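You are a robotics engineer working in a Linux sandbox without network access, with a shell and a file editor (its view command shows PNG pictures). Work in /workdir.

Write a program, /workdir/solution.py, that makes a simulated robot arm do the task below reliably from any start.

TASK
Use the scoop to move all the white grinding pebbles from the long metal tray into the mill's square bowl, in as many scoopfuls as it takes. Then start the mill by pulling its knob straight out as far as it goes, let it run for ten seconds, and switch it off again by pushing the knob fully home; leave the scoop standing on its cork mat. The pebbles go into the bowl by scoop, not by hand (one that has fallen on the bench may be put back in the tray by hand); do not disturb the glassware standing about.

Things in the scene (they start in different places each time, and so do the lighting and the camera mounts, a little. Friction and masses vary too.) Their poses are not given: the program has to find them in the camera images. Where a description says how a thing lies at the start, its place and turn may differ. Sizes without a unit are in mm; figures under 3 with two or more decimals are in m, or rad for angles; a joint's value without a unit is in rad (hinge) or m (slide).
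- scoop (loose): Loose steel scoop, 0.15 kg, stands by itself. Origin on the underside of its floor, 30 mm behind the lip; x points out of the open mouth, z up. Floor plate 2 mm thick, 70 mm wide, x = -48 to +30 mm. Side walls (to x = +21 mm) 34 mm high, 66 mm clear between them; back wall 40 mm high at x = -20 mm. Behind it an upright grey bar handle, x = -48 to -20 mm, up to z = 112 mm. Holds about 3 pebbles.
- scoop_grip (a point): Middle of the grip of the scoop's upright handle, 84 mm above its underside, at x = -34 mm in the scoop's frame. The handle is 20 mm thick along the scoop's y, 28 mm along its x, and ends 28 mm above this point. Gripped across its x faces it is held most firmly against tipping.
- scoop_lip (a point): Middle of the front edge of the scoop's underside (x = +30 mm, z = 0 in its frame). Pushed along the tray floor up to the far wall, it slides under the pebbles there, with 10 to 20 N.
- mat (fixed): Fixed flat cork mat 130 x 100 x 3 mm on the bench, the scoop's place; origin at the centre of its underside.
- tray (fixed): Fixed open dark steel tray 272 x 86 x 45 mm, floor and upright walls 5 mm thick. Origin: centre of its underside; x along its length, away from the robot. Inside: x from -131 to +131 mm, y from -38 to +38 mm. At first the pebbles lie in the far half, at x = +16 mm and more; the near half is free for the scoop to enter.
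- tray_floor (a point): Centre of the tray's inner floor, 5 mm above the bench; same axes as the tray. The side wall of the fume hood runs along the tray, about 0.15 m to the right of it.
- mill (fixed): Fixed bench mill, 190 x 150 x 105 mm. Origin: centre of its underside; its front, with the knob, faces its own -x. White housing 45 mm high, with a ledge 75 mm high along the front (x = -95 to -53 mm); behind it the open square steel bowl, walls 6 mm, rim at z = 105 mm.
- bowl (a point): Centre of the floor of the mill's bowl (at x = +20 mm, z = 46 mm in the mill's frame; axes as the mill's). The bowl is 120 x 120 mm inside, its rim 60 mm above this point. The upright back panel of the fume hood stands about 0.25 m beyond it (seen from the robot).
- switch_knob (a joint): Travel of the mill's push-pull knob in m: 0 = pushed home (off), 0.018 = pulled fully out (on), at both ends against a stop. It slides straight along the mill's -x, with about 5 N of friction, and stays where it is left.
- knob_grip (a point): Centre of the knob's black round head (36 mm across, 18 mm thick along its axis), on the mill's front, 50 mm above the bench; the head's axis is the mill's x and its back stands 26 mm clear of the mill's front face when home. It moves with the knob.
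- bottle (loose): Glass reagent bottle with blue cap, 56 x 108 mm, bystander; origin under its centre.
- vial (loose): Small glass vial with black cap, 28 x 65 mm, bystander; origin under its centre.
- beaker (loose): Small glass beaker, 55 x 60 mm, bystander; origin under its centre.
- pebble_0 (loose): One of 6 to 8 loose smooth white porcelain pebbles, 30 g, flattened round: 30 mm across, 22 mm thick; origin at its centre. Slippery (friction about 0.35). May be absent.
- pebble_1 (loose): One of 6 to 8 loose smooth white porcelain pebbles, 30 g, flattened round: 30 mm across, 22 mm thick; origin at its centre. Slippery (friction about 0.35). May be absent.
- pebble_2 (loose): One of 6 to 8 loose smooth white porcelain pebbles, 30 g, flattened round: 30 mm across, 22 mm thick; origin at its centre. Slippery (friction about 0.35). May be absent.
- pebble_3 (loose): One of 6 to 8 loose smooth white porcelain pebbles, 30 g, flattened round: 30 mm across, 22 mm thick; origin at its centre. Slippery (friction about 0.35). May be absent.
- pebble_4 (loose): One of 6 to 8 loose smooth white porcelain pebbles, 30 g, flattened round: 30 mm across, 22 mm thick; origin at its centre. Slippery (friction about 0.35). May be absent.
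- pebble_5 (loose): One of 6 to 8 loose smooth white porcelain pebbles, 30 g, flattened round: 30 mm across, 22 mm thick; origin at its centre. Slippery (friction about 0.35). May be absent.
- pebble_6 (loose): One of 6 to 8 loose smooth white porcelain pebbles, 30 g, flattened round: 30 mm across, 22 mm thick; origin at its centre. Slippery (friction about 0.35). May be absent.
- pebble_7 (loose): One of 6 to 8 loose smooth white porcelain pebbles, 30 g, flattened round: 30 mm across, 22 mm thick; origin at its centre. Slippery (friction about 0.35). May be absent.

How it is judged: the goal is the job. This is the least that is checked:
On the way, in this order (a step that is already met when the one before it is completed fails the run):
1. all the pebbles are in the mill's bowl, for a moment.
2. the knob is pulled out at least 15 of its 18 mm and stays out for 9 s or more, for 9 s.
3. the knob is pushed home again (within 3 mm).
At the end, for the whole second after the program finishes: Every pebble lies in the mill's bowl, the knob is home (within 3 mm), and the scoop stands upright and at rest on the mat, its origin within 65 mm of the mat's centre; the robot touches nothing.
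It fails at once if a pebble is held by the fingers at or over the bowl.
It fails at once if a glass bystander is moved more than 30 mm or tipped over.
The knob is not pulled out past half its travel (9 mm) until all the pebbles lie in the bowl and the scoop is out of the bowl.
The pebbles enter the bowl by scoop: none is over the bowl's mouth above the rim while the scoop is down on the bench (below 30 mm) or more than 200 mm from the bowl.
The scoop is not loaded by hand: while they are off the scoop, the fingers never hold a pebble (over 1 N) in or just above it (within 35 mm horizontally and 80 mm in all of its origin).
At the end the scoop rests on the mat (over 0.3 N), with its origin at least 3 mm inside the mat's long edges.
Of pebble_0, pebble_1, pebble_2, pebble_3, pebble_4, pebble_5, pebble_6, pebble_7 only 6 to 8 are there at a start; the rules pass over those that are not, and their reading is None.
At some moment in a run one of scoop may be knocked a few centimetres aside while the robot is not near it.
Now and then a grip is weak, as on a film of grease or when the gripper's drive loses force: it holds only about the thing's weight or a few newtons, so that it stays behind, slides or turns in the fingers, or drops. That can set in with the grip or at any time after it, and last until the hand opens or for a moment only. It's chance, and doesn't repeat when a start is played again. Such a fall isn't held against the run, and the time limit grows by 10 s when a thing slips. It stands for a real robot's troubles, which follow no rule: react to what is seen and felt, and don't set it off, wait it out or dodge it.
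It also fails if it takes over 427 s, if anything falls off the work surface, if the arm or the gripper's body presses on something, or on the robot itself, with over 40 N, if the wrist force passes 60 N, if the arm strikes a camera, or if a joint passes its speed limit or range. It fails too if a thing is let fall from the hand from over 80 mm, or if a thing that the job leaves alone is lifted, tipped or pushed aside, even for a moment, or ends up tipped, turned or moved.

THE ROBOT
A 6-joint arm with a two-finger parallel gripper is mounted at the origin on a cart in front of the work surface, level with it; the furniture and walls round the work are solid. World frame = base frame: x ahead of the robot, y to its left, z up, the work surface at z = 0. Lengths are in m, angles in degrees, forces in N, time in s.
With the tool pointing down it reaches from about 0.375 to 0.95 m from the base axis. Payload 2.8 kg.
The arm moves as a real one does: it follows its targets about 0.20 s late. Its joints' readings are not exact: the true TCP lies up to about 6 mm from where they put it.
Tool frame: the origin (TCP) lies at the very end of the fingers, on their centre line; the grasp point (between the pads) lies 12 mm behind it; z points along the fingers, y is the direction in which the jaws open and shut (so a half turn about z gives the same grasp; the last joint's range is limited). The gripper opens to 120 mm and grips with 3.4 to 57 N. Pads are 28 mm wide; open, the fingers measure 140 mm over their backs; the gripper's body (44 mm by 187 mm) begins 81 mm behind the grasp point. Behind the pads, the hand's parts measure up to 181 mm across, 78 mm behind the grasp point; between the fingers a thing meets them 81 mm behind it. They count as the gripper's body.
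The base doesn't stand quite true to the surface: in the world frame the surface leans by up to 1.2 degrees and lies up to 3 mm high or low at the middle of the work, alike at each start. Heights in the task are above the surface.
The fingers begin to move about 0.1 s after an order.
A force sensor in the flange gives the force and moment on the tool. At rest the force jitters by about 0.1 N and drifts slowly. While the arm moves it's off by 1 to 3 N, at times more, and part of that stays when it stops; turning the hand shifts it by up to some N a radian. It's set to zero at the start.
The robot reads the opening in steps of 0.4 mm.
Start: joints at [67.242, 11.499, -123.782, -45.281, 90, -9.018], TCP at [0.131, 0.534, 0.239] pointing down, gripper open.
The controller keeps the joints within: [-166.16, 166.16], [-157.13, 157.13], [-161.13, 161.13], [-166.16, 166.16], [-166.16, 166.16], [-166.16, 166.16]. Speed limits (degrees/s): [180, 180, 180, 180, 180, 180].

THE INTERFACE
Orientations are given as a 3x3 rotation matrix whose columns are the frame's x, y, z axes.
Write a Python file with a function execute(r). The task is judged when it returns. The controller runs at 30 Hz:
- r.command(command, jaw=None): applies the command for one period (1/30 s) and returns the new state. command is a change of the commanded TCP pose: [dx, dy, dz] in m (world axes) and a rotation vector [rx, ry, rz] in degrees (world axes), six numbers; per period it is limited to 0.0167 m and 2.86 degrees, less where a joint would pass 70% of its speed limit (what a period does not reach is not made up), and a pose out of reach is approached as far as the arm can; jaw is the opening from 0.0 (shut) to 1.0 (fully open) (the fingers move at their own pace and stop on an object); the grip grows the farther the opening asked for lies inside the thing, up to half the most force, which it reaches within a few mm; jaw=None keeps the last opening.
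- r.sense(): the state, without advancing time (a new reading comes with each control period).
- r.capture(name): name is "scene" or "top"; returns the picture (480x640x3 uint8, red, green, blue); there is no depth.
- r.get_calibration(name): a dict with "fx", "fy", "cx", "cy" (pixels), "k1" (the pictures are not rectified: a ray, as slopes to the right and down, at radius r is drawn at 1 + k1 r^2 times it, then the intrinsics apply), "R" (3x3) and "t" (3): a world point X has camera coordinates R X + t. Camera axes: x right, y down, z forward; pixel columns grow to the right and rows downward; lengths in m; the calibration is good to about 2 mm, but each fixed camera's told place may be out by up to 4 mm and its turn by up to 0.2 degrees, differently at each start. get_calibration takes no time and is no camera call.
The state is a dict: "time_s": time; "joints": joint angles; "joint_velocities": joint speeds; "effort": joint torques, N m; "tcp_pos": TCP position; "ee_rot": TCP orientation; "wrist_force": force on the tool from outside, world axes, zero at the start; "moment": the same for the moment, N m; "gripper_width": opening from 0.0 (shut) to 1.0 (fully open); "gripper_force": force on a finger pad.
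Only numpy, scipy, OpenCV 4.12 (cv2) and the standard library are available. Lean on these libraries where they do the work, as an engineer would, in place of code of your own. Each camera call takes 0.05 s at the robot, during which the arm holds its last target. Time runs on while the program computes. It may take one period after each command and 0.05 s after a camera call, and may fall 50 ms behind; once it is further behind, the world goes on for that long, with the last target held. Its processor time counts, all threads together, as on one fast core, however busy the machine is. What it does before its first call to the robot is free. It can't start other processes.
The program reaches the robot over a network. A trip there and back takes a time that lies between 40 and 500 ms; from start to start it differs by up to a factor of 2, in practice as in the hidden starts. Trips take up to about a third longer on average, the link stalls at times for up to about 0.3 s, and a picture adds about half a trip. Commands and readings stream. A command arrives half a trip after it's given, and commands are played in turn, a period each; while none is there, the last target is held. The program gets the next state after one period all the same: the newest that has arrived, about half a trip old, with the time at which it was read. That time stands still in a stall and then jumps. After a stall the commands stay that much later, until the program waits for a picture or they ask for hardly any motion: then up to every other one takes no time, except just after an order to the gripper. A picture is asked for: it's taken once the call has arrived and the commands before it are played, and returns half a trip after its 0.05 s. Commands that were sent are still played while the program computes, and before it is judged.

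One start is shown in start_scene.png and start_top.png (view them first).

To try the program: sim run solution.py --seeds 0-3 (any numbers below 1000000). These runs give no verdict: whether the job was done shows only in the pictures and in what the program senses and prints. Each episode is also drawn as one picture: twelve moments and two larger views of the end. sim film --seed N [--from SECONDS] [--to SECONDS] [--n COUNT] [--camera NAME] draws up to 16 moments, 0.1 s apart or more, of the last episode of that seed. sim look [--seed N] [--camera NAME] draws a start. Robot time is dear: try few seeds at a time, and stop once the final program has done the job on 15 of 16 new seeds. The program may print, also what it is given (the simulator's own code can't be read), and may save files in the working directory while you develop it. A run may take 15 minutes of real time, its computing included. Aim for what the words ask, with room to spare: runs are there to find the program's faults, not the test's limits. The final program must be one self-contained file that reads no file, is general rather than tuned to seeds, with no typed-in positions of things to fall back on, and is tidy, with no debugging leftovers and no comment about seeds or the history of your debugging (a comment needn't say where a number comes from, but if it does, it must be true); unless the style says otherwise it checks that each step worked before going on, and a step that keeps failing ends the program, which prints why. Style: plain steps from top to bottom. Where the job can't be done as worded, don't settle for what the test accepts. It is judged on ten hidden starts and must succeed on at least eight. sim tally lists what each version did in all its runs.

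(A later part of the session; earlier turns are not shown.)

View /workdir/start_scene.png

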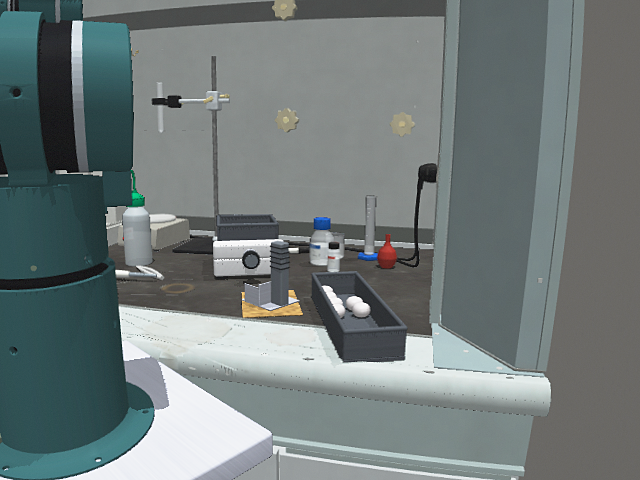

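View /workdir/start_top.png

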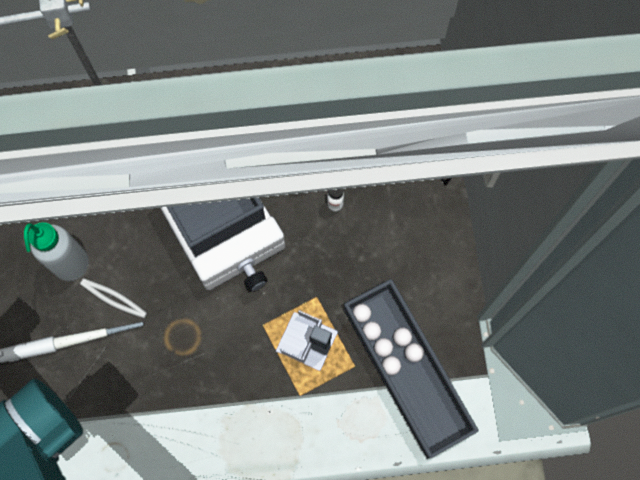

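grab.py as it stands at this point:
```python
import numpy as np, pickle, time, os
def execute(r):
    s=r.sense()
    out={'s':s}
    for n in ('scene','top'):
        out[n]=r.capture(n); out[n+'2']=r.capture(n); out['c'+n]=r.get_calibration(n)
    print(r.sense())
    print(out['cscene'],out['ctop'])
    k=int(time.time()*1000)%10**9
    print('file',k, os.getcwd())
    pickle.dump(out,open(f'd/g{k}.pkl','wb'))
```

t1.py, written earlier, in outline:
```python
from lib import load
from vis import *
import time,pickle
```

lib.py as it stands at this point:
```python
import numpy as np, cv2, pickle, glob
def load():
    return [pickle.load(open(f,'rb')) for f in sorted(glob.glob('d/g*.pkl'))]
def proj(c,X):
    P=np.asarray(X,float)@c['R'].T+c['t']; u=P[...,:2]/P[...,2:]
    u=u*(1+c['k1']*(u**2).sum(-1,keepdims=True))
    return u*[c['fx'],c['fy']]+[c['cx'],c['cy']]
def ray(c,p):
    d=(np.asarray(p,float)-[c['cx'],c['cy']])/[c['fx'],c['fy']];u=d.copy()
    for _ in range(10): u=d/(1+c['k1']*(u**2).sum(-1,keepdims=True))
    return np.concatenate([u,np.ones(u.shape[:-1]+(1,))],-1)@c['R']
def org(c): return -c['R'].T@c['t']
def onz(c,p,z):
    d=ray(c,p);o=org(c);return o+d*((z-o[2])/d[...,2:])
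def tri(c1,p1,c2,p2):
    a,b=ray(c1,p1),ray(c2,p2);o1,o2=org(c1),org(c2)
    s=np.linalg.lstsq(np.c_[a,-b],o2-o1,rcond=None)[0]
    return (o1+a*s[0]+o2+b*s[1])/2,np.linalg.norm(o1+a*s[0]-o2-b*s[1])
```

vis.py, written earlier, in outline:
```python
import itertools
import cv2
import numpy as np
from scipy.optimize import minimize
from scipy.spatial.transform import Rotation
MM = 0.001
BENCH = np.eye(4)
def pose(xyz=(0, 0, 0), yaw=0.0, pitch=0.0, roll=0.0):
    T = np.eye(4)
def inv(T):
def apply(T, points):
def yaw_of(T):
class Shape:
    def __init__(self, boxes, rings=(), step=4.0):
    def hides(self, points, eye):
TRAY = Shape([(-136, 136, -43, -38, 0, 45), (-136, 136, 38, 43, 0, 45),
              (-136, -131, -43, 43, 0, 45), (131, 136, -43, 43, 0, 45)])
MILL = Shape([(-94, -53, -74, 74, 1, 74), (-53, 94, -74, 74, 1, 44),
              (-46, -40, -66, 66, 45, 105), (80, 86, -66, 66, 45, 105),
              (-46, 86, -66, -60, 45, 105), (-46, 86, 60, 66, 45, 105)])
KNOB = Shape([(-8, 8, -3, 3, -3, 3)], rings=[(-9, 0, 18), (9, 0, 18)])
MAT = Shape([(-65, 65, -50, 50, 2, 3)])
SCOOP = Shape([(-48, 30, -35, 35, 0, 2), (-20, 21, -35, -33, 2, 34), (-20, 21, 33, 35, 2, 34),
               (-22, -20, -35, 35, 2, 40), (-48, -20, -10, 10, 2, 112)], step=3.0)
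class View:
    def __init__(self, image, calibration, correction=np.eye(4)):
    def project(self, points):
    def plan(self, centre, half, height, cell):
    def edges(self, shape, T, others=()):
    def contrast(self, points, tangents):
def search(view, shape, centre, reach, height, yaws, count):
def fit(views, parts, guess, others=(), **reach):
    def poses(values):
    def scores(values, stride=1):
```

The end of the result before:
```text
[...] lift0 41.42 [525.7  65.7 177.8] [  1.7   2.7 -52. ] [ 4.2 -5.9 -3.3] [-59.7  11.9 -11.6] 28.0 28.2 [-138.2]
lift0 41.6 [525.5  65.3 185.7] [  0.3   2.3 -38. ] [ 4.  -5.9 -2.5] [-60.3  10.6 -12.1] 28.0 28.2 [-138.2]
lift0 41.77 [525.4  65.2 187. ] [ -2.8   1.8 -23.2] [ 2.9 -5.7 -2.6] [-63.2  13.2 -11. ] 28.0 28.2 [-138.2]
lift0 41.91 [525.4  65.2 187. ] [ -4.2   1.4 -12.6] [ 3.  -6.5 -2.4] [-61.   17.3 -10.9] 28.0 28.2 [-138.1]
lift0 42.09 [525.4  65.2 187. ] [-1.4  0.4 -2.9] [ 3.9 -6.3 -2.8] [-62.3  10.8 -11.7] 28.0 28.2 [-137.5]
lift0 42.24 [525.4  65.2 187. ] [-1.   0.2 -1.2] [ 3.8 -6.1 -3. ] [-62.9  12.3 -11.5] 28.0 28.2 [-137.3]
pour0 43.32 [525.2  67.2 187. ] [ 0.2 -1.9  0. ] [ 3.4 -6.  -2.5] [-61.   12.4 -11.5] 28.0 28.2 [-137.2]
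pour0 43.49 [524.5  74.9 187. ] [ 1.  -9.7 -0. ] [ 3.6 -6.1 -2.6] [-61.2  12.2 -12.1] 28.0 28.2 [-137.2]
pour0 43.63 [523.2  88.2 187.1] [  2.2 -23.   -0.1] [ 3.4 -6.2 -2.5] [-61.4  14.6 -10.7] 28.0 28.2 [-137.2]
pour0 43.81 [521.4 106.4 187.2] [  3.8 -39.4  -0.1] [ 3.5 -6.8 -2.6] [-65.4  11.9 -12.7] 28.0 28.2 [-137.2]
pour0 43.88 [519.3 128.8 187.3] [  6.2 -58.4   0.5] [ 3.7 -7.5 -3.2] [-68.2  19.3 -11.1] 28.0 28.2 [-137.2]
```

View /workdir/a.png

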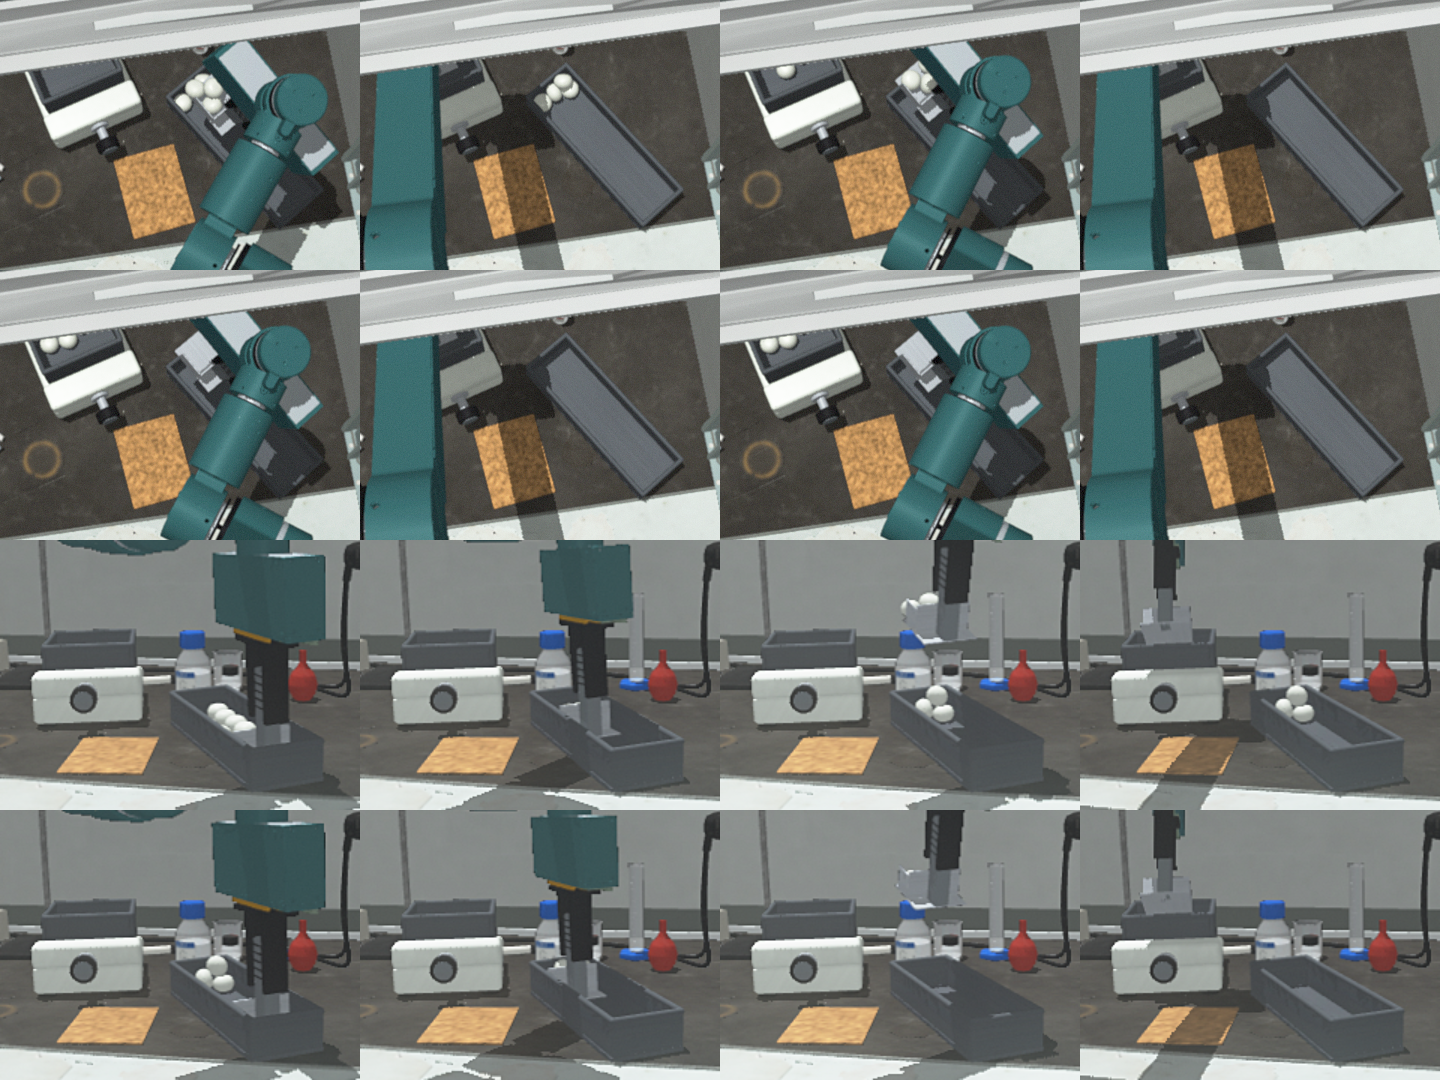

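```bash
cd /workdir; cat > grab.py <<'E'
import pickle, time
def execute(r):
    out={}
    for n in ('scene','top'):
        out[n]=r.capture(n); out['c'+n]=r.get_calibration(n)
    pickle.dump(out,open(f'd/g{int(time.time()*1000)%10**9}.pkl','wb'))
E
sim run grab.py --seeds 12-39 | tail -1
cat > peb.py <<'E'

def find_pebbles(view, centre, half):
    """Centres of the pale round things of a pebble's size on a level square about centre."""
    cell = 1.5 * MM
    plan, places = view.plan(centre, half, centre[2], cell)
    grey = plan.min(2)
    slope = np.dstack([cv2.Scharr(grey, -1, 0, 1), cv2.Scharr(grey, -1, 1, 0)]) / 32
    slope /= np.linalg.norm(slope, axis=2, keepdims=True) + 0.12
    spokes = np.moveaxis(np.mgrid[-12:13, -12:13], 0, -1) * cell
    radius = np.linalg.norm(spokes, axis=2, keepdims=True)
    ring = np.exp(-((radius - 13.5 * MM) / (2 * MM)) ** 2)
    kernel = -spokes / (radius + 1e-9) * ring / ring.sum()
    roundness = sum(cv2.filter2D(slope[..., k], -1, kernel[..., k]) for k in range(2))
    core = cv2.erode(grey, cv2.getStructuringElement(cv2.MORPH_ELLIPSE, (9, 9)))
    peaks = (roundness == cv2.dilate(roundness, np.ones((15, 15)))) & (roundness > 0.3)
    return places[peaks], roundness[peaks], core[peaks]
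E
cat > t6.py <<'E'
from t1 import *
exec(open('peb.py').read())
np.set_printoptions(precision=2,suppress=True,linewidth=200)
out=[];res=[]
for k,d in enumerate(load()):
    top=View(d['top'],d['ctop']);sc=View(d['scene'],d['cscene'])
    c=np.array([.52,.15]);fits=[]
    for parts,h,yaws in (([(TRAY,I)],.045,np.arange(-10,110,2.)),([(MILL,I),(KNOB,pose((-.13,0,.05)))],.08,np.arange(-10,110,3.)),([(MAT,I)],.003,np.arange(-40,140,3.))):
        fits.append(best_fit([top],parts,search(top,parts[0][0],c,.25,h,yaws,4),x=0,y=0,yaw=0))
    fits.append(best_fit([top],[(SCOOP,I)],[pose((0,0,.003))@T for T in search(top,SCOOP,fits[2][0][:3,3],.07,.003,np.arange(0,360,5.),8)],x=0,y=0,yaw=0))
    tray=fits[0][0];res.append([f[0] for f in fits])
    P,r,co=find_pebbles(top,(.5,.15,.014),.3);L=apply(inv(tray),P);ins=(abs(L[:,0])<.131)&(abs(L[:,1])<.04)
    print(k,[(*(T[:2,3]*1000).round().astype(int).tolist(),round(float(yaw_of(T))),round(float(s),2)) for T,s in fits],'rear',apply(tray,[-.17,-.022,0])[:2])
    print('    ',ins.sum(),np.sort(r[ins])[:3],np.sort(co[ins])[:2],'minx',L[ins,0].min().round(3),'out',[(round(float(a),2),round(float(b),1)) for a,b in zip(r[~ins],co[~ins]) if a>.42])
    im=draw(top,[(s,f[0]) for s,f in zip((TRAY,MILL,MAT,SCOOP),fits)],(160,150,380,300),1)
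    for p in top.project(P[r>.45]): cv2.circle(im,(int(p[0]-160),int(p[1]-150)),2,(0,0,255),-1)
    out.append(im)
pickle.dump(res,open('d/res.pkl','wb'))
cv2.imwrite('a.png',np.vstack([np.hstack(out[i:i+5]) for i in range(10,40,5)])[...,::-1])
LOG,PICS=pickle.load(open('d/e1.pkl','rb'))
for p in PICS:
    if p[0]=='top':
        P,r,co=find_pebbles(View(*p[1:4]),(.5,.15,.014),.3);print(p[5],[(round(float(a),2),round(float(b),1)) for a,b in zip(r,co) if a>.4])
from lib import onz
for px in ((487,312),(497,330),(570,415),(505,430),(465,182),(600,405)): print(px,onz(load()[0]['ctop'],px,0).round(3).tolist())
E
python3 t6.py
```

View /workdir/a.png

```text
28 run
0 [(518, 49, 63, 0.53), (526, 337, 46, 0.35), (402, 154, 37, 0.97), (426, 155, 42, 0.51)] rear [ 0.46 -0.11]
     10 [0.41 0.41 0.88] [9.2  9.46] minx -0.124 out [(0.44, 9.1), (0.44, 8.8), (0.48, 8.5), (0.77, 14.9), (0.43, 11.6), (0.59, 10.1), (0.43, 9.1), (0.47, 8.2), (0.48, 15.8), (0.46, 13.2), (0.47, 13.9), (0.45, 7.8), (0.44, 7.8), (0.47, 15.5), (0.52, 11.6)]
1 [(563, 102, 68, 0.41), (513, 358, 60, 0.37), (406, 116, 42, 1.1), (400, 122, 62, 0.44)] rear [ 0.52 -0.06]
     10 [0.34 0.37 0.44] [7.98 9.69] minx -0.123 out [(0.44, 8.2), (0.54, 10.0), (0.47, 13.0), (0.56, 9.7), (0.47, 15.5), (0.44, 15.2), (0.54, 11.3), (0.53, 11.1), (0.49, 15.6), (0.54, 13.4), (0.54, 14.1)]
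2 [(526, 64, 52, 0.64), (507, 339, 47, 0.39), (396, 150, 40, 1.03), (394, 155, 71, 0.46)] rear [ 0.44 -0.08]
     11 [0.33 0.36 0.36] [9.53 9.64] minx -0.125 out [(0.49, 13.3), (0.48, 11.4), (0.55, 8.1), (0.51, 9.5), (0.64, 10.6), (0.45, 14.6), (0.45, 14.8), (0.5, 8.6), (0.46, 15.7), (0.48, 9.6), (0.48, 8.0), (0.48, 15.7), (0.54, 11.9), (0.59, 11.1)]
3 [(543, 106, 53, 0.46), (494, 333, 54, 0.44), (403, 134, 48, 0.97), (403, 137, 97, 0.51)] rear [ 0.46 -0.04]
     10 [0.33 0.34 0.43] [8.99 9.22] minx -0.12 out [(0.42, 8.0), (0.44, 9.0), (0.43, 8.8), (0.76, 14.8), (0.51, 15.7), (0.46, 8.7), (0.55, 10.1), (0.5, 15.4), (0.42, 15.7), (0.55, 11.2)]
4 [(435, 22, 44, 0.7), (534, 342, 46, 0.32), (387, 193, 53, 1.1), (382, 200, 69, 0.51)] rear [ 0.33 -0.11]
     7 [0.36 0.9  0.9 ] [ 9.88 15.42] minx -0.113 out [(0.43, 15.2), (0.82, 15.0), (0.43, 14.9), (0.54, 14.9), (0.45, 14.5), (0.55, 13.4), (0.49, 12.3), (0.46, 15.4), (0.46, 11.1), (0.47, 15.3), (0.51, 10.9), (0.49, 9.4)]
5 [(443, 71, 58, 0.7), (529, 349, 50, 0.38), (344, 272, 53, 1.08), (335, 283, 96, 0.52)] rear [ 0.37 -0.08]
     10 [0.33 0.39 0.89] [9.97 9.97] minx -0.112 out [(0.45, 9.9), (0.79, 15.0), (0.44, 15.0), (0.44, 9.7), (0.42, 10.1), (0.46, 8.0), (0.44, 15.0), (0.58, 9.6), (0.54, 9.9), (0.45, 15.4), (0.42, 11.0), (0.45, 15.4), (0.54, 10.9), (0.59, 8.9)]
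6 [(491, -15, 53, 0.49), (517, 338, 52, 0.36), (372, 218, 69, 0.78), (353, 209, 108, 0.49)] rear [ 0.41 -0.16]
     9 [0.33 0.34 0.35] [9.   9.66] minx -0.115 out [(0.42, 14.0), (0.44, 14.9), (0.64, 11.9), (0.44, 9.3), (0.52, 8.4), (0.43, 13.0), (0.47, 15.0), (0.45, 14.9), (0.43, 7.8), (0.45, 8.2), (0.45, 14.9), (0.48, 10.4), (0.58, 9.5), (0.56, 12.9), (0.5, 13.1)]
7 [(459, -16, 58, 0.7), (522, 354, 49, 0.3), (405, 190, 41, 0.98), (403, 186, 67, 0.49)] rear [ 0.39 -0.17]
     11 [0.31 0.31 0.34] [8.84 8.92] minx -0.113 out [(0.78, 13.0), (0.52, 14.0), (0.46, 14.1), (0.51, 10.4), (0.42, 9.2), (0.42, 7.9), (0.47, 15.2), (0.52, 13.2), (0.45, 9.4), (0.46, 10.9), (0.47, 15.2), (0.51, 10.6)]
8 [(485, -65, 40, 0.59), (539, 339, 57, 0.41), (392, 145, 38, 0.99), (374, 144, 78, 0.5)] rear [ 0.37 -0.19]
     9 [0.33 0.33 0.35] [7.75 9.32] minx -0.115 out [(0.59, 10.7), (0.47, 15.1), (0.44, 15.0), (0.45, 9.8), (0.47, 9.8), (0.46, 10.0), (0.47, 11.5), (0.45, 8.3), (0.48, 15.3), (0.43, 9.9), (0.47, 15.2), (0.45, 8.2), (0.46, 7.8), (0.48, 11.2), (0.55, 10.9), (0.47, 15.5), (0.55, 9.3)]
9 [(555, 27, 49, 0.57), (506, 354, 57, 0.46), (418, 130, 42, 1.06), (419, 119, 61, 0.57)] rear [ 0.46 -0.12]
     11 [0.3  0.32 0.37] [8.77 9.25] minx -0.121 out [(0.46, 15.0), (0.79, 15.4), (0.44, 15.2), (0.47, 15.4), (0.47, 8.2), (0.45, 8.1), (0.44, 7.8), (0.49, 15.4), (0.46, 15.3), (0.51, 10.1), (0.58, 11.7)]
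10 [(503, 24, 54, 0.52), (538, 337, 48, 0.29), (396, 156, 44, 1.06), (397, 167, 92, 0.45)] rear [ 0.42 -0.13]
     10 [0.33 0.41 0.88] [ 9.88 10.02] minx -0.11 out [(0.71, 13.9), (0.45, 13.8), (0.48, 8.9), (0.48, 15.3), (0.49, 11.7), (0.51, 11.5), (0.47, 15.4), (0.64, 10.9)]
11 [(528, 40, 56, 0.49), (491, 341, 46, 0.46), (383, 159, 53, 0.91), (395, 165, 93, 0.49)] rear [ 0.45 -0.11]
     9 [0.36 0.38 0.41] [9.49 9.79] minx -0.124 out [(0.43, 6.5), (0.43, 8.3), (0.46, 14.5), (0.46, 9.1), (0.45, 14.4), (0.42, 8.1), (0.68, 11.7), (0.43, 14.9), (0.53, 15.2), (0.53, 14.9), (0.53, 8.0), (0.5, 8.4), (0.44, 15.0), (0.44, 8.1), (0.43, 15.6), (0.52, 15.4), (0.53, 11.8), (0.42, 7.9), (0.68, 11.6), (0.47, 15.1)]
12 [(517, 46, 60, 0.51), (528, 344, 58, 0.48), (353, 243, 56, 1.09), (353, 256, 79, 0.43)] rear [ 0.45 -0.11]
     9 [0.37 0.4  0.89] [9.13 9.46] minx -0.108 out [(0.51, 13.9), (0.45, 8.1), (0.75, 14.5), (0.43, 10.9), (0.56, 9.8), (0.53, 13.0), (0.57, 9.5), (0.48, 15.6), (0.43, 8.1), (0.52, 12.0), (0.51, 11.8), (0.46, 15.5), (0.45, 9.6), (0.71, 11.3), (0.52, 15.2), (0.55, 15.3)]
13 [(508, 66, 47, 0.56), (503, 355, 49, 0.41), (406, 191, 55, 1.02), (406, 179, 76, 0.56)] rear [ 0.41 -0.07]
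     12 [0.31 0.33 0.34] [9.33 9.45] minx -0.113 out [(0.43, 8.9), (0.76, 15.4), (0.46, 15.3), (0.47, 15.6), (0.49, 8.6), (0.47, 7.1), (0.43, 10.7), (0.42, 15.6), (0.46, 7.6), (0.44, 10.2), (0.52, 11.5), (0.46, 15.7), (0.52, 11.3), (0.56, 14.0)]
14 [(466, -26, 35, 0.46), (535, 352, 50, 0.28), (402, 202, 55, 0.99), (397, 192, 73, 0.48)] rear [ 0.34 -0.14]
     10 [0.3  0.35 0.87] [10.21 10.28] minx -0.118 out [(0.76, 13.9), (0.48, 14.9), (0.45, 14.7), (0.57, 9.8), (0.47, 14.3), (0.48, 15.5), (0.52, 10.1), (0.47, 15.4), (0.53, 11.4), (0.62, 11.5)]
15 [(501, 13, 53, 0.54), (523, 353, 47, 0.37), (387, 185, 57, 0.97), (380, 198, 103, 0.51)] rear [ 0.42 -0.14]
     10 [0.38 0.39 0.43] [ 9.32 10.  ] minx -0.11 out [(0.44, 10.5), (0.48, 15.2), (0.75, 15.2), (0.44, 14.3), (0.43, 15.2), (0.54, 9.3), (0.46, 15.2), (0.45, 8.5), (0.5, 11.1), (0.44, 15.3), (0.49, 10.8), (0.6, 9.2)]
16 [(470, -5, 53, 0.61), (511, 351, 47, 0.43), (405, 150, 45, 1.02), (412, 175, 41, 0.5)] rear [ 0.38 -0.15]
     9 [0.34 0.35 0.88] [9.69 9.72] minx -0.114 out [(0.52, 14.5), (0.46, 8.9), (0.78, 14.4), (0.42, 14.1), (0.52, 10.4), (0.49, 9.6), (0.44, 10.8), (0.5, 15.6), (0.48, 13.4), (0.44, 13.9), (0.53, 13.3), (0.44, 7.8), (0.54, 11.7), (0.48, 15.5), (0.46, 15.6), (0.53, 10.8), (0.71, 9.9)]
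17 [(568, 60, 61, 0.54), (512, 358, 47, 0.35), (411, 146, 40, 0.99), (410, 150, 70, 0.5)] rear [ 0.5 -0.1]
     10 [0.36 0.37 0.88] [9.   9.51] minx -0.112 out [(0.76, 14.4), (0.47, 14.5), (0.48, 15.1), (0.48, 9.3), (0.42, 8.1), (0.49, 9.1), (0.53, 11.8), (0.52, 15.3), (0.56, 7.7), (0.54, 10.7)]
18 [(453, -46, 46, 0.47), (528, 336, 51, 0.26), (383, 188, 49, 0.95), (365, 190, 45, 0.42)] rear [ 0.35 -0.18]
     8 [0.32 0.89 0.9 ] [ 9.36 14.84] minx -0.014 out [(0.75, 10.3), (0.47, 13.6), (0.52, 13.9), (0.79, 14.0), (0.43, 14.3), (0.47, 9.3), (0.48, 11.9), (0.45, 12.6), (0.46, 15.3), (0.48, 13.8), (0.46, 15.3), (0.43, 7.5), (0.48, 11.3), (0.52, 10.8), (0.49, 15.1), (0.5, 12.1), (0.61, 12.6)]
19 [(512, 20, 54, 0.56), (516, 338, 51, 0.43), (385, 148, 51, 0.96), (374, 145, 102, 0.45)] rear [ 0.43 -0.13]
     11 [0.3  0.33 0.35] [9.4 9.4] minx -0.113 out [(0.43, 9.4), (0.71, 11.8), (0.56, 10.3), (0.48, 8.4), (0.47, 15.5), (0.44, 15.5), (0.45, 8.2), (0.46, 15.5), (0.53, 11.0), (0.55, 9.6)]
20 [(456, -29, 40, 0.65), (533, 350, 47, 0.25), (436, 123, 50, 0.9), (458, 137, 85, 0.5)] rear [ 0.34 -0.15]
     11 [0.31 0.33 0.36] [9.88 9.93] minx -0.112 out [(0.45, 15.0), (0.76, 14.2), (0.43, 13.9), (0.49, 10.2), (0.47, 15.6), (0.5, 14.2), (0.46, 15.5), (0.5, 14.0), (0.59, 12.1), (0.56, 11.4), (0.47, 15.5), (0.54, 11.5), (0.56, 8.7)]
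21 [(462, -56, 52, 0.46), (501, 338, 54, 0.31), (414, 122, 48, 0.84), (424, 112, 87, 0.36)] rear [ 0.38 -0.2 ]
     8 [0.31 0.34 0.88] [8.8  8.91] minx -0.078 out [(0.49, 12.6), (0.42, 13.5), (0.45, 9.2), (0.65, 13.1), (0.54, 13.8), (0.46, 8.5), (0.45, 14.2), (0.51, 9.9), (0.51, 13.5), (0.44, 8.8)]
22 [(498, 31, 51, 0.6), (508, 334, 55, 0.39), (386, 145, 38, 1.02), (393, 144, 78, 0.54)] rear [ 0.41 -0.12]
     10 [0.31 0.32 0.32] [ 9.7  10.05] minx -0.104 out [(0.46, 13.9), (0.45, 15.1), (0.43, 8.1), (0.79, 15.2), (0.48, 15.1), (0.46, 15.5), (0.44, 14.6), (0.5, 8.8), (0.45, 15.5), (0.52, 8.1), (0.45, 8.1), (0.46, 15.5), (0.45, 15.4), (0.53, 11.1), (0.52, 9.5)]
23 [(458, 21, 53, 0.55), (527, 344, 47, 0.31), (401, 182, 43, 0.93), (393, 173, 60, 0.41)] rear [ 0.37 -0.13]
     10 [0.32 0.34 0.34] [9.01 9.02] minx -0.102 out [(0.68, 11.2), (0.47, 12.3), (0.58, 7.6), (0.47, 13.5), (0.56, 14.4), (0.48, 13.5), (0.53, 10.0), (0.46, 10.9), (0.46, 7.0), (0.5, 12.3), (0.54, 13.3), (0.54, 9.6)]
24 [(459, -19, 49, 0.61), (502, 346, 53, 0.38), (393, 147, 45, 0.98), (420, 153, 74, 0.52)] rear [ 0.36 -0.16]
     9 [0.3  0.32 0.34] [7.65 7.99] minx -0.113 out [(0.44, 10.6), (0.46, 10.3), (0.6, 12.1), (0.42, 15.2), (0.51, 8.8), (0.47, 15.2), (0.44, 15.2), (0.48, 7.7), (0.51, 14.7), (0.44, 7.0), (0.48, 8.4), (0.54, 10.9), (0.44, 15.1), (0.49, 7.8), (0.44, 8.7)]
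25 [(429, 15, 54, 0.68), (523, 350, 47, 0.35), (393, 189, 58, 1.11), (401, 211, 56, 0.46)] rear [ 0.35 -0.14]
     10 [0.31 0.35 0.38] [ 9.91 10.36] minx -0.114 out [(0.57, 14.8), (0.44, 9.6), (0.42, 8.1), (0.73, 14.6), (0.43, 10.1), (0.51, 11.5), (0.45, 14.4), (0.49, 15.7), (0.52, 11.6), (0.49, 15.5), (0.53, 11.6), (0.66, 10.6)]
26 [(466, -26, 58, 0.48), (493, 329, 52, 0.35), (416, 141, 62, 0.93), (408, 145, 88, 0.39)] rear [ 0.39 -0.18]
     7 [0.34 0.88 0.88] [ 9.32 13.22] minx -0.016 out [(0.52, 12.6), (0.48, 14.5), (0.52, 8.8), (0.61, 10.9), (0.49, 11.9), (0.44, 13.1), (0.49, 14.1), (0.64, 15.2), (0.46, 15.1), (0.57, 12.6), (0.48, 15.2), (0.45, 13.1), (0.47, 15.4), (0.46, 15.2), (0.52, 15.6), (0.49, 11.7), (0.54, 10.7)]
27 [(528, 53, 53, 0.51), (526, 337, 51, 0.33), (331, 266, 62, 1.07), (329, 289, 77, 0.49)] rear [ 0.44 -0.1 ]
     10 [0.36 0.36 0.38] [7.56 9.04] minx -0.122 out [(0.42, 7.6), (0.7, 12.5), (0.47, 11.0), (0.56, 13.9), (0.5, 9.2), (0.63, 14.0), (0.54, 14.0), (0.45, 7.8), (0.46, 8.0), (0.47, 15.2), (0.45, 15.4), (0.48, 7.5), (0.47, 15.4), (0.52, 10.9)]
28 [(503, 39, 63, 0.54), (532, 357, 46, 0.38), (399, 179, 55, 0.89), (420, 186, 69, 0.52)] rear [ 0.45 -0.12]
     9 [0.34 0.36 0.89] [9.31 9.78] minx -0.115 out [(0.68, 12.0), (0.43, 15.2), (0.43, 9.3), (0.47, 8.3), (0.49, 7.1), (0.47, 15.0), (0.46, 7.0), (0.44, 6.8), (0.53, 11.6), (0.51, 15.4), (0.51, 11.2), (0.57, 9.6)]
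29 [(442, -43, 49, 0.62), (501, 350, 48, 0.36), (435, 170, 41, 1.1), (450, 176, 76, 0.58)] rear [ 0.35 -0.18]
     8 [0.33 0.88 0.88] [ 9.74 15.04] minx -0.118 out [(0.48, 13.5), (0.43, 14.3), (0.49, 15.5), (0.76, 14.8), (0.53, 14.3), (0.43, 6.5), (0.43, 7.7), (0.5, 11.5), (0.48, 15.4), (0.52, 11.4), (0.57, 10.4)]
30 [(528, 88, 49, 0.43), (497, 338, 55, 0.4), (405, 149, 51, 0.92), (420, 163, 90, 0.41)] rear [ 0.43 -0.06]
     10 [0.35 0.38 0.39] [8.74 8.93] minx -0.104 out [(0.74, 14.1), (0.49, 11.0), (0.45, 14.8), (0.43, 14.9), (0.75, 14.0), (0.57, 11.4), (0.43, 15.1), (0.53, 11.1)]
31 [(512, 8, 51, 0.59), (540, 334, 53, 0.4), (452, 140, 51, 1.12), (467, 144, 51, 0.52)] rear [ 0.42 -0.14]
     12 [0.31 0.34 0.35] [6.95 9.57] minx -0.115 out [(0.43, 8.3), (0.52, 9.2), (0.46, 9.7), (0.76, 11.7), (0.43, 9.8), (0.46, 15.5), (0.49, 15.4), (0.43, 9.7), (0.45, 15.4), (0.56, 13.8), (0.43, 15.5), (0.46, 7.1), (0.42, 9.7), (0.5, 11.0), (0.55, 11.1), (0.45, 15.5), (0.53, 8.6), (0.43, 14.6)]
32 [(464, 28, 55, 0.72), (499, 352, 51, 0.38), (403, 162, 52, 1.05), (399, 177, 78, 0.53)] rear [ 0.38 -0.12]
     9 [0.36 0.43 0.88] [9.4  9.82] minx -0.112 out [(0.43, 8.1), (0.79, 14.1), (0.46, 14.4), (0.43, 14.3), (0.45, 14.9), (0.45, 9.7), (0.46, 13.2), (0.52, 9.7), (0.54, 10.5), (0.45, 15.0), (0.53, 10.4), (0.49, 9.1)]
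33 [(534, 67, 54, 0.57), (513, 345, 49, 0.38), (408, 180, 38, 0.89), (404, 171, 77, 0.44)] rear [ 0.45 -0.08]
     10 [0.33 0.34 0.37] [ 9.89 10.02] minx -0.1 out [(0.56, 10.2), (0.75, 13.2), (0.44, 8.1), (0.43, 11.6), (0.42, 8.3), (0.43, 15.5), (0.71, 14.4), (0.45, 15.5), (0.54, 8.3), (0.47, 9.7), (0.42, 15.5), (0.51, 10.9), (0.61, 10.3)]
34 [(448, -48, 48, 0.61), (505, 343, 59, 0.4), (404, 154, 40, 1.01), (425, 167, 38, 0.46)] rear [ 0.35 -0.19]
     8 [0.31 0.85 0.88] [10.1  14.87] minx -0.117 out [(0.5, 12.9), (0.44, 14.3), (0.45, 13.7), (0.75, 14.3), (0.46, 15.6), (0.5, 13.7), (0.47, 14.7), (0.43, 11.5), (0.47, 15.6), (0.5, 10.1), (0.46, 15.6), (0.53, 11.4), (0.57, 11.7), (0.53, 9.8)]
35 [(510, 66, 57, 0.44), (487, 347, 56, 0.31), (395, 150, 51, 0.87), (412, 156, 102, 0.46)] rear [ 0.44 -0.09]
     10 [0.31 0.33 0.38] [8.77 9.96] minx -0.112 out [(0.42, 9.5), (0.77, 13.8), (0.45, 15.4), (0.43, 15.0), (0.52, 14.7), (0.57, 10.2), (0.46, 15.4), (0.52, 11.0), (0.45, 9.9)]
36 [(437, -49, 40, 0.62), (517, 339, 55, 0.49), (421, 120, 37, 1.03), (430, 133, 61, 0.48)] rear [ 0.32 -0.17]
     6 [0.87 0.88 0.9 ] [15.36 15.39] minx 0.019 out [(0.74, 14.5), (0.5, 14.7), (0.45, 15.6), (0.53, 10.1), (0.5, 14.0), (0.44, 8.6), (0.51, 11.2), (0.45, 15.5), (0.53, 10.3), (0.44, 15.6), (0.55, 9.1), (0.55, 11.5)]
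37 [(431, 11, 44, 0.61), (528, 349, 56, 0.34), (354, 250, 66, 1.04), (362, 242, 71, 0.48)] rear [ 0.33 -0.12]
     7 [0.38 0.89 0.89] [ 8.22 15.24] minx 0.019 out [(0.77, 14.2), (0.54, 14.1), (0.47, 14.1), (0.42, 8.2), (0.43, 14.3), (0.71, 14.2), (0.45, 11.8), (0.45, 11.6), (0.48, 12.1), (0.47, 15.3), (0.5, 11.0), (0.52, 10.7), (0.47, 15.3), (0.45, 15.3)]
38 [(554, 51, 58, 0.49), (494, 338, 52, 0.44), (387, 136, 45, 0.96), (386, 153, 56, 0.5)] rear [ 0.48 -0.1 ]
     9 [0.34 0.39 0.89] [9.69 9.75] minx -0.123 out [(0.44, 14.8), (0.44, 8.9), (0.72, 12.1), (0.53, 14.4), (0.46, 14.8), (0.51, 9.8), (0.47, 8.8), (0.47, 15.5), (0.45, 15.5), (0.42, 7.7), (0.44, 8.3), (0.55, 7.3), (0.47, 15.5), (0.52, 11.1)]
39 [(448, -11, 38, 0.62), (516, 342, 50, 0.39), (410, 169, 52, 1.13), (412, 159, 74, 0.53)] rear [ 0.33 -0.13]
     10 [0.35 0.37 0.89] [10.12 10.16] minx -0.117 out [(0.52, 13.5), (0.43, 6.4), (0.76, 15.3), (0.47, 15.4), (0.47, 8.7), (0.49, 10.4), (0.45, 15.7), (0.49, 14.1), (0.47, 8.3), (0.47, 15.7), (0.44, 15.7), (0.52, 11.3), (0.43, 9.2), (0.62, 12.4)]
 [(0.42, 8.8), (0.41, 8.2), (0.45, 8.8), (0.41, 9.3), (0.48, 8.5), (0.77, 14.9), (0.44, 11.6), (0.6, 10.1), (0.43, 9.0), (0.46, 8.2), (0.48, 15.8), (0.46, 13.9), (0.46, 14.0), (0.42, 7.9), (0.45, 7.8), (0.41, 9.7), (0.42, 9.5), (0.9, 15.1), (0.88, 15.0), (0.47, 15.3), (0.88, 15.1), (0.44, 15.5), (0.9, 15.2), (0.51, 11.6), (0.89, 15.1), (0.88, 15.1), (0.42, 9.3), (0.88, 15.2), (0.91, 15.1)]
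 [(0.44, 14.6), (0.45, 6.9), (0.46, 13.4), (0.41, 8.0), (0.48, 14.5), (0.51, 14.5), (0.41, 8.2), (0.44, 8.8), (0.5, 13.8), (0.55, 10.1), (0.42, 7.8), (0.51, 15.2), (0.55, 9.1), (0.44, 8.2), (0.43, 10.1), (0.48, 15.8), (0.4, 9.4), (0.41, 6.2), (0.45, 7.9), (0.41, 7.9), (0.41, 9.4), (0.43, 9.6), (0.41, 15.6), (0.9, 15.2), (0.42, 15.1), (0.88, 15.0), (0.43, 15.0), (0.88, 15.2), (0.9, 15.2), (0.52, 11.0), (0.46, 15.0), (0.89, 15.2), (0.88, 15.1), (0.42, 9.4), (0.88, 15.2), (0.91, 15.1)]
lift0 [(0.45, 7.4), (0.49, 13.7), (0.42, 9.0), (0.41, 8.2), (0.44, 8.5), (0.45, 7.1), (0.46, 11.5), (0.42, 8.3), (0.46, 9.0), (0.47, 8.2), (0.43, 11.5), (0.48, 15.8), (0.41, 6.4), (0.5, 9.8), (0.42, 7.9), (0.45, 7.8), (0.47, 15.5), (0.42, 9.6), (0.71, 13.7), (0.49, 10.2), (0.4, 8.0), (0.51, 11.6), (0.85, 14.4), (0.48, 10.5), (0.68, 14.8), (0.42, 10.0), (0.73, 15.0), (0.78, 14.7), (0.44, 13.8), (0.46, 13.8), (0.47, 13.9)]
pour0 [(0.5, 13.0), (0.41, 8.2), (0.43, 8.1), (0.48, 13.5), (0.42, 9.1), (0.41, 8.4), (0.43, 14.7), (0.43, 8.9), (0.4, 9.2), (0.45, 9.2), (0.57, 8.3), (0.43, 9.2), (0.41, 6.9), (0.42, 10.5), (0.47, 8.1), (0.4, 11.6), (0.42, 11.6), (0.5, 11.9), (0.66, 11.3), (0.63, 13.3), (0.43, 11.3), (0.64, 14.8)]
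lift1 [(0.5, 11.3), (0.51, 14.5), (0.42, 8.9), (0.42, 8.2), (0.43, 14.6), (0.46, 8.8), (0.42, 14.5), (0.41, 9.7), (0.47, 9.1), (0.44, 8.1), (0.41, 7.5), (0.44, 8.2), (0.48, 15.8), (0.46, 7.9), (0.6, 9.9), (0.4, 9.8), (0.48, 15.4), (0.44, 12.2), (0.42, 9.3), (0.5, 11.6), (0.44, 10.2), (0.71, 13.8), (0.4, 8.2), (0.45, 10.5), (0.49, 10.3), (0.76, 15.1), (0.45, 10.0), (0.69, 11.1), (0.46, 13.8), (0.41, 13.9), (0.48, 13.9)]
pour1 [(0.5, 12.4), (0.41, 8.2), (0.49, 13.5), (0.44, 9.4), (0.41, 8.3), (0.42, 14.7), (0.44, 9.1), (0.46, 9.3), (0.57, 8.4), (0.45, 9.2), (0.41, 9.4), (0.41, 10.4), (0.47, 8.1), (0.42, 11.6), (0.5, 11.9), (0.41, 9.5), (0.44, 10.1)]
lift2 [(0.5, 11.3), (0.53, 14.5), (0.44, 9.1), (0.41, 8.1), (0.43, 14.6), (0.42, 8.1), (0.43, 7.1), (0.44, 14.5), (0.45, 9.7), (0.47, 9.1), (0.46, 8.1), (0.45, 8.1), (0.48, 15.8), (0.54, 9.5), (0.44, 7.9), (0.6, 9.9), (0.47, 9.6), (0.73, 13.9), (0.47, 15.5), (0.43, 14.1), (0.43, 9.3), (0.51, 11.6), (0.45, 10.2), (0.71, 13.8), (0.44, 12.1), (0.46, 11.2), (0.44, 11.8), (0.41, 13.9), (0.46, 10.1), (0.49, 13.9), (0.45, 13.9), (0.42, 13.9), (0.46, 13.8)]
pour2 [(0.5, 13.0), (0.4, 8.2), (0.43, 8.2), (0.48, 13.5), (0.44, 9.3), (0.41, 8.5), (0.42, 14.7), (0.46, 8.6), (0.47, 9.3), (0.59, 8.4), (0.45, 9.0), (0.41, 10.3), (0.47, 8.0), (0.5, 11.9), (0.44, 9.5), (0.4, 10.2)]
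lift3 [(0.49, 11.3), (0.52, 14.5), (0.42, 8.1), (0.43, 9.1), (0.41, 8.2), (0.43, 14.6), (0.45, 8.5), (0.42, 14.5), (0.43, 10.0), (0.47, 9.1), (0.49, 8.2), (0.41, 7.4), (0.45, 8.2), (0.48, 15.8), (0.46, 7.9), (0.58, 9.9), (0.46, 9.5), (0.73, 13.9), (0.48, 15.6), (0.43, 12.2), (0.42, 9.2), (0.51, 11.6), (0.72, 13.8), (0.47, 10.2), (0.44, 12.1), (0.45, 10.7), (0.43, 12.0), (0.41, 13.9), (0.43, 10.1), (0.51, 13.9), (0.45, 13.9), (0.43, 13.9), (0.46, 13.9)]
pour3 [(0.5, 13.0), (0.43, 8.1), (0.48, 13.5), (0.43, 9.3), (0.42, 8.5), (0.42, 14.7), (0.44, 9.0), (0.4, 9.2), (0.48, 9.2), (0.58, 8.4), (0.46, 9.1), (0.41, 10.3), (0.47, 8.1), (0.42, 11.7), (0.51, 11.9), (0.41, 9.5), (0.43, 10.2)]
(487, 312) [0.558, -0.118, 0.0]
(497, 330) [0.536, -0.142, 0.0]
(570, 415) [0.45, -0.292, 0.0]
(505, 430) [0.392, -0.204, 0.0]
(465, 182) [0.755, -0.013, 0.0]
(600, 405) [0.482, -0.332, 0.0]
```

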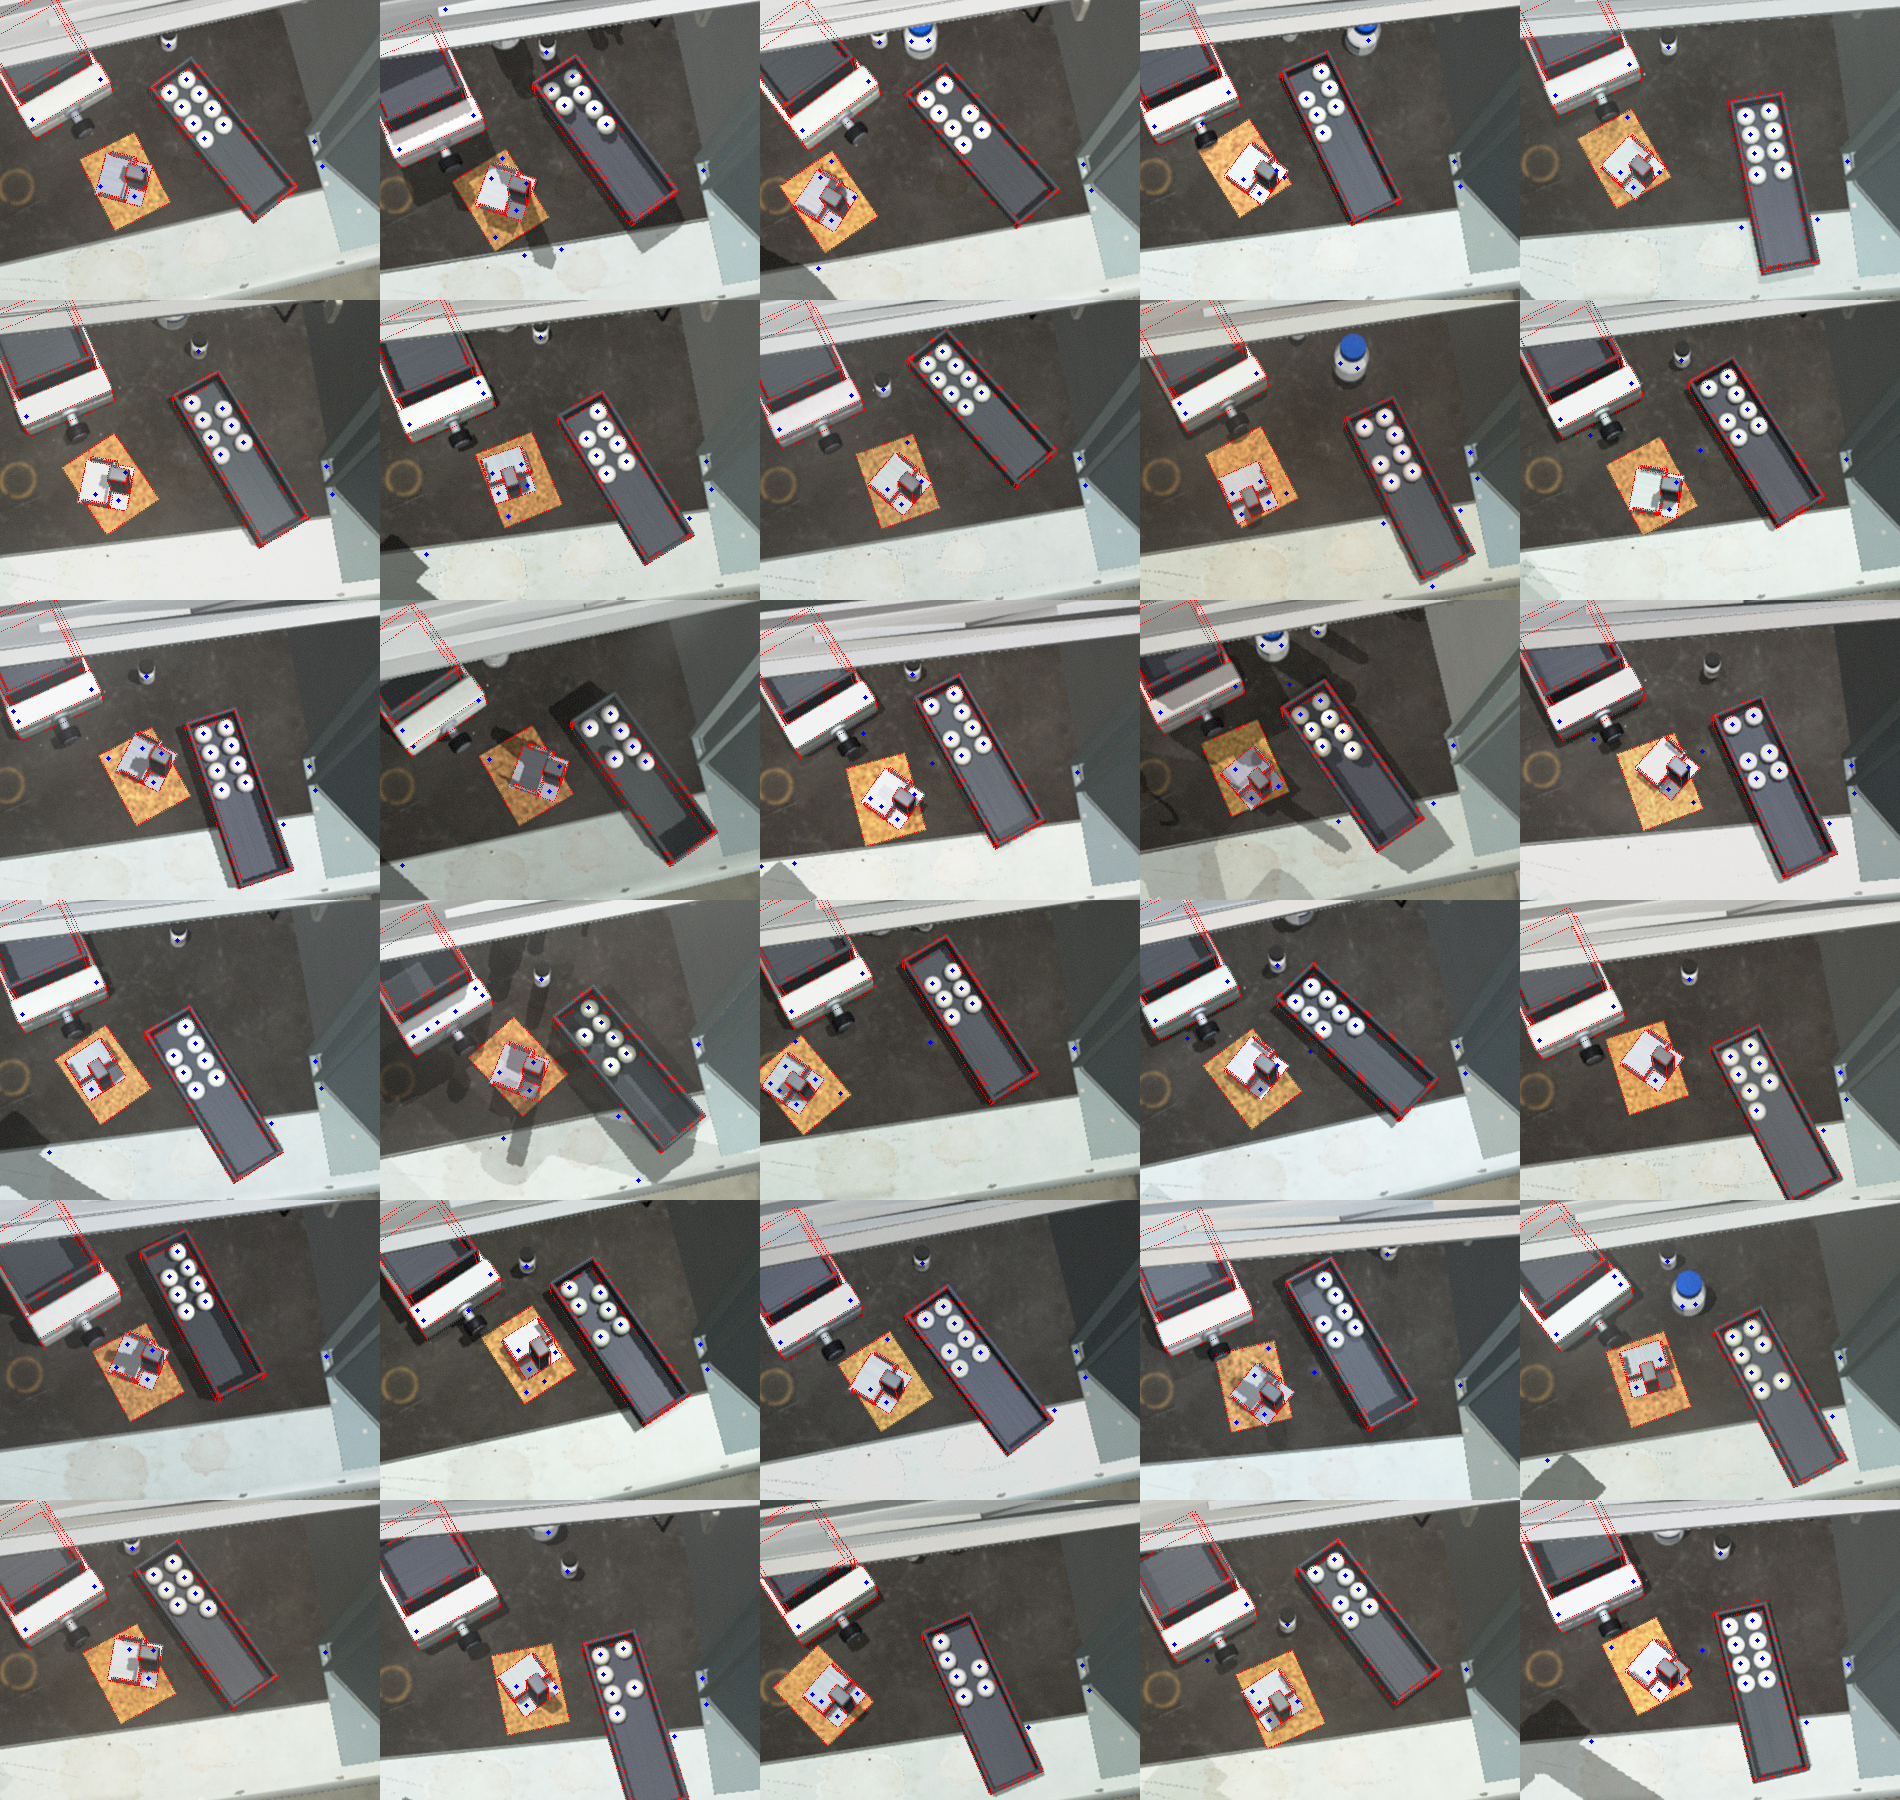

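```bash
cd /workdir; cat > t7.py <<'E'
from vis import *
from lib import *
np.set_printoptions(precision=3,suppress=True,linewidth=200)
res=pickle.load(open('d/res.pkl','rb'));d=load()[0]
print('clamp',tri(d['ctop'],(42,10),d['cscene'],(213,97)),'rodbase',onz(d['cscene'],(220,245),0.01))
def ik(H):
    z=-H[:3,2];W=H[:3,3]-.2401*z
    q1=np.arctan2(W[1],W[0])-np.arcsin(.0862/np.hypot(*W[:2]));e=np.array([np.cos(q1),np.sin(q1),0]);n=np.array([-e[1],e[0],0])
    u=np.cross(z,n);u/=np.linalg.norm(u)
    if u@e<0:u=-u
    J4=W-.2*u;r,h=J4@e,J4[2]-.33;D=np.hypot(r,h)
    q3=180-np.degrees(np.arccos((.4193**2+.369**2-D*D)/2/.4193/.369))
    a=np.arctan2(h,r)+np.arccos((.4193**2+D*D-.369**2)/2/.4193/D)
    E=e*.4193*np.cos(a)+[0,0,.33+.4193*np.sin(a)]
    P=np.vstack([np.linspace(E,J4-.0862*n,50),np.linspace(J4,W,10)]);m=P[:,:2]@[.877,.48]>.36
    return q3,P[m,2].max() if m.any() else 0,J4[2],*W[:2]
g=pose((-.034,0,.056));lip=inv(pose((.03,0,0)));heel=inv(pose((-.048,0,0)))
R={}
for tray,mill,mat,sc in res:
    for n,T in dict(grip=sc,over=pose((0,0,.08))@sc,entry=tray@pose((-.008,0,.005),pitch=2)@lip,hover=tray@pose((-.008,0,.06),pitch=2)@lip,tilt=tray@pose((-.015,0,.01),pitch=-22)@heel,tilt2=tray@pose((-.015,0,.08),pitch=-22)@heel,lift=tray@pose((-.015,0,.135),pitch=-22)@heel,
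      bowl=mill@pose((-.035,0,.135),pitch=-22)@heel,pour=mill@pose((.022,0,.095),pitch=35)@lip,place=mat@pose((-.012,.009,.003),90)).items():
        R.setdefault(n,[]).append(ik(T@g))
for n,v in R.items(): print(n,np.min(v,0),np.max(v,0))
print(np.array([apply(r[1],[.18,0,0]) for r in res]).max(0))
E
python3 t7.py
```

```text
clamp (array([0.624, 0.58 , 0.387]), np.float64(0.0020810901068677528)) rodbase [0.56  0.509 0.01 ]
grip [142.083   0.299   0.299   0.321   0.079] [155.831   0.299   0.299   0.455   0.256]
over [141.646   0.379   0.379   0.321   0.079] [155.18    0.379   0.379   0.455   0.256]
entry [130.008   0.      0.304   0.387  -0.105] [154.532   0.305   0.307   0.54    0.057]
hover [129.934   0.      0.359   0.387  -0.105] [154.346   0.36    0.362   0.54    0.057]
tilt [132.664   0.      0.25    0.35   -0.145] [157.165   0.29    0.284   0.521   0.015]
tilt2 [133.455   0.      0.32    0.35   -0.145] [159.516   0.36    0.354   0.521   0.015]
lift [132.336   0.      0.375   0.35   -0.145] [157.888   0.415   0.409   0.521   0.015]
bowl [132.409   0.415   0.346   0.399   0.225] [140.284   0.415   0.357   0.466   0.261]
pour [75.015  0.598  0.48   0.566  0.437] [86.476  0.606  0.486  0.63   0.478]
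place [140.386   0.299   0.299   0.347   0.09 ] [151.117   0.299   0.299   0.463   0.247]
[0.658 0.513 0.   ]
```

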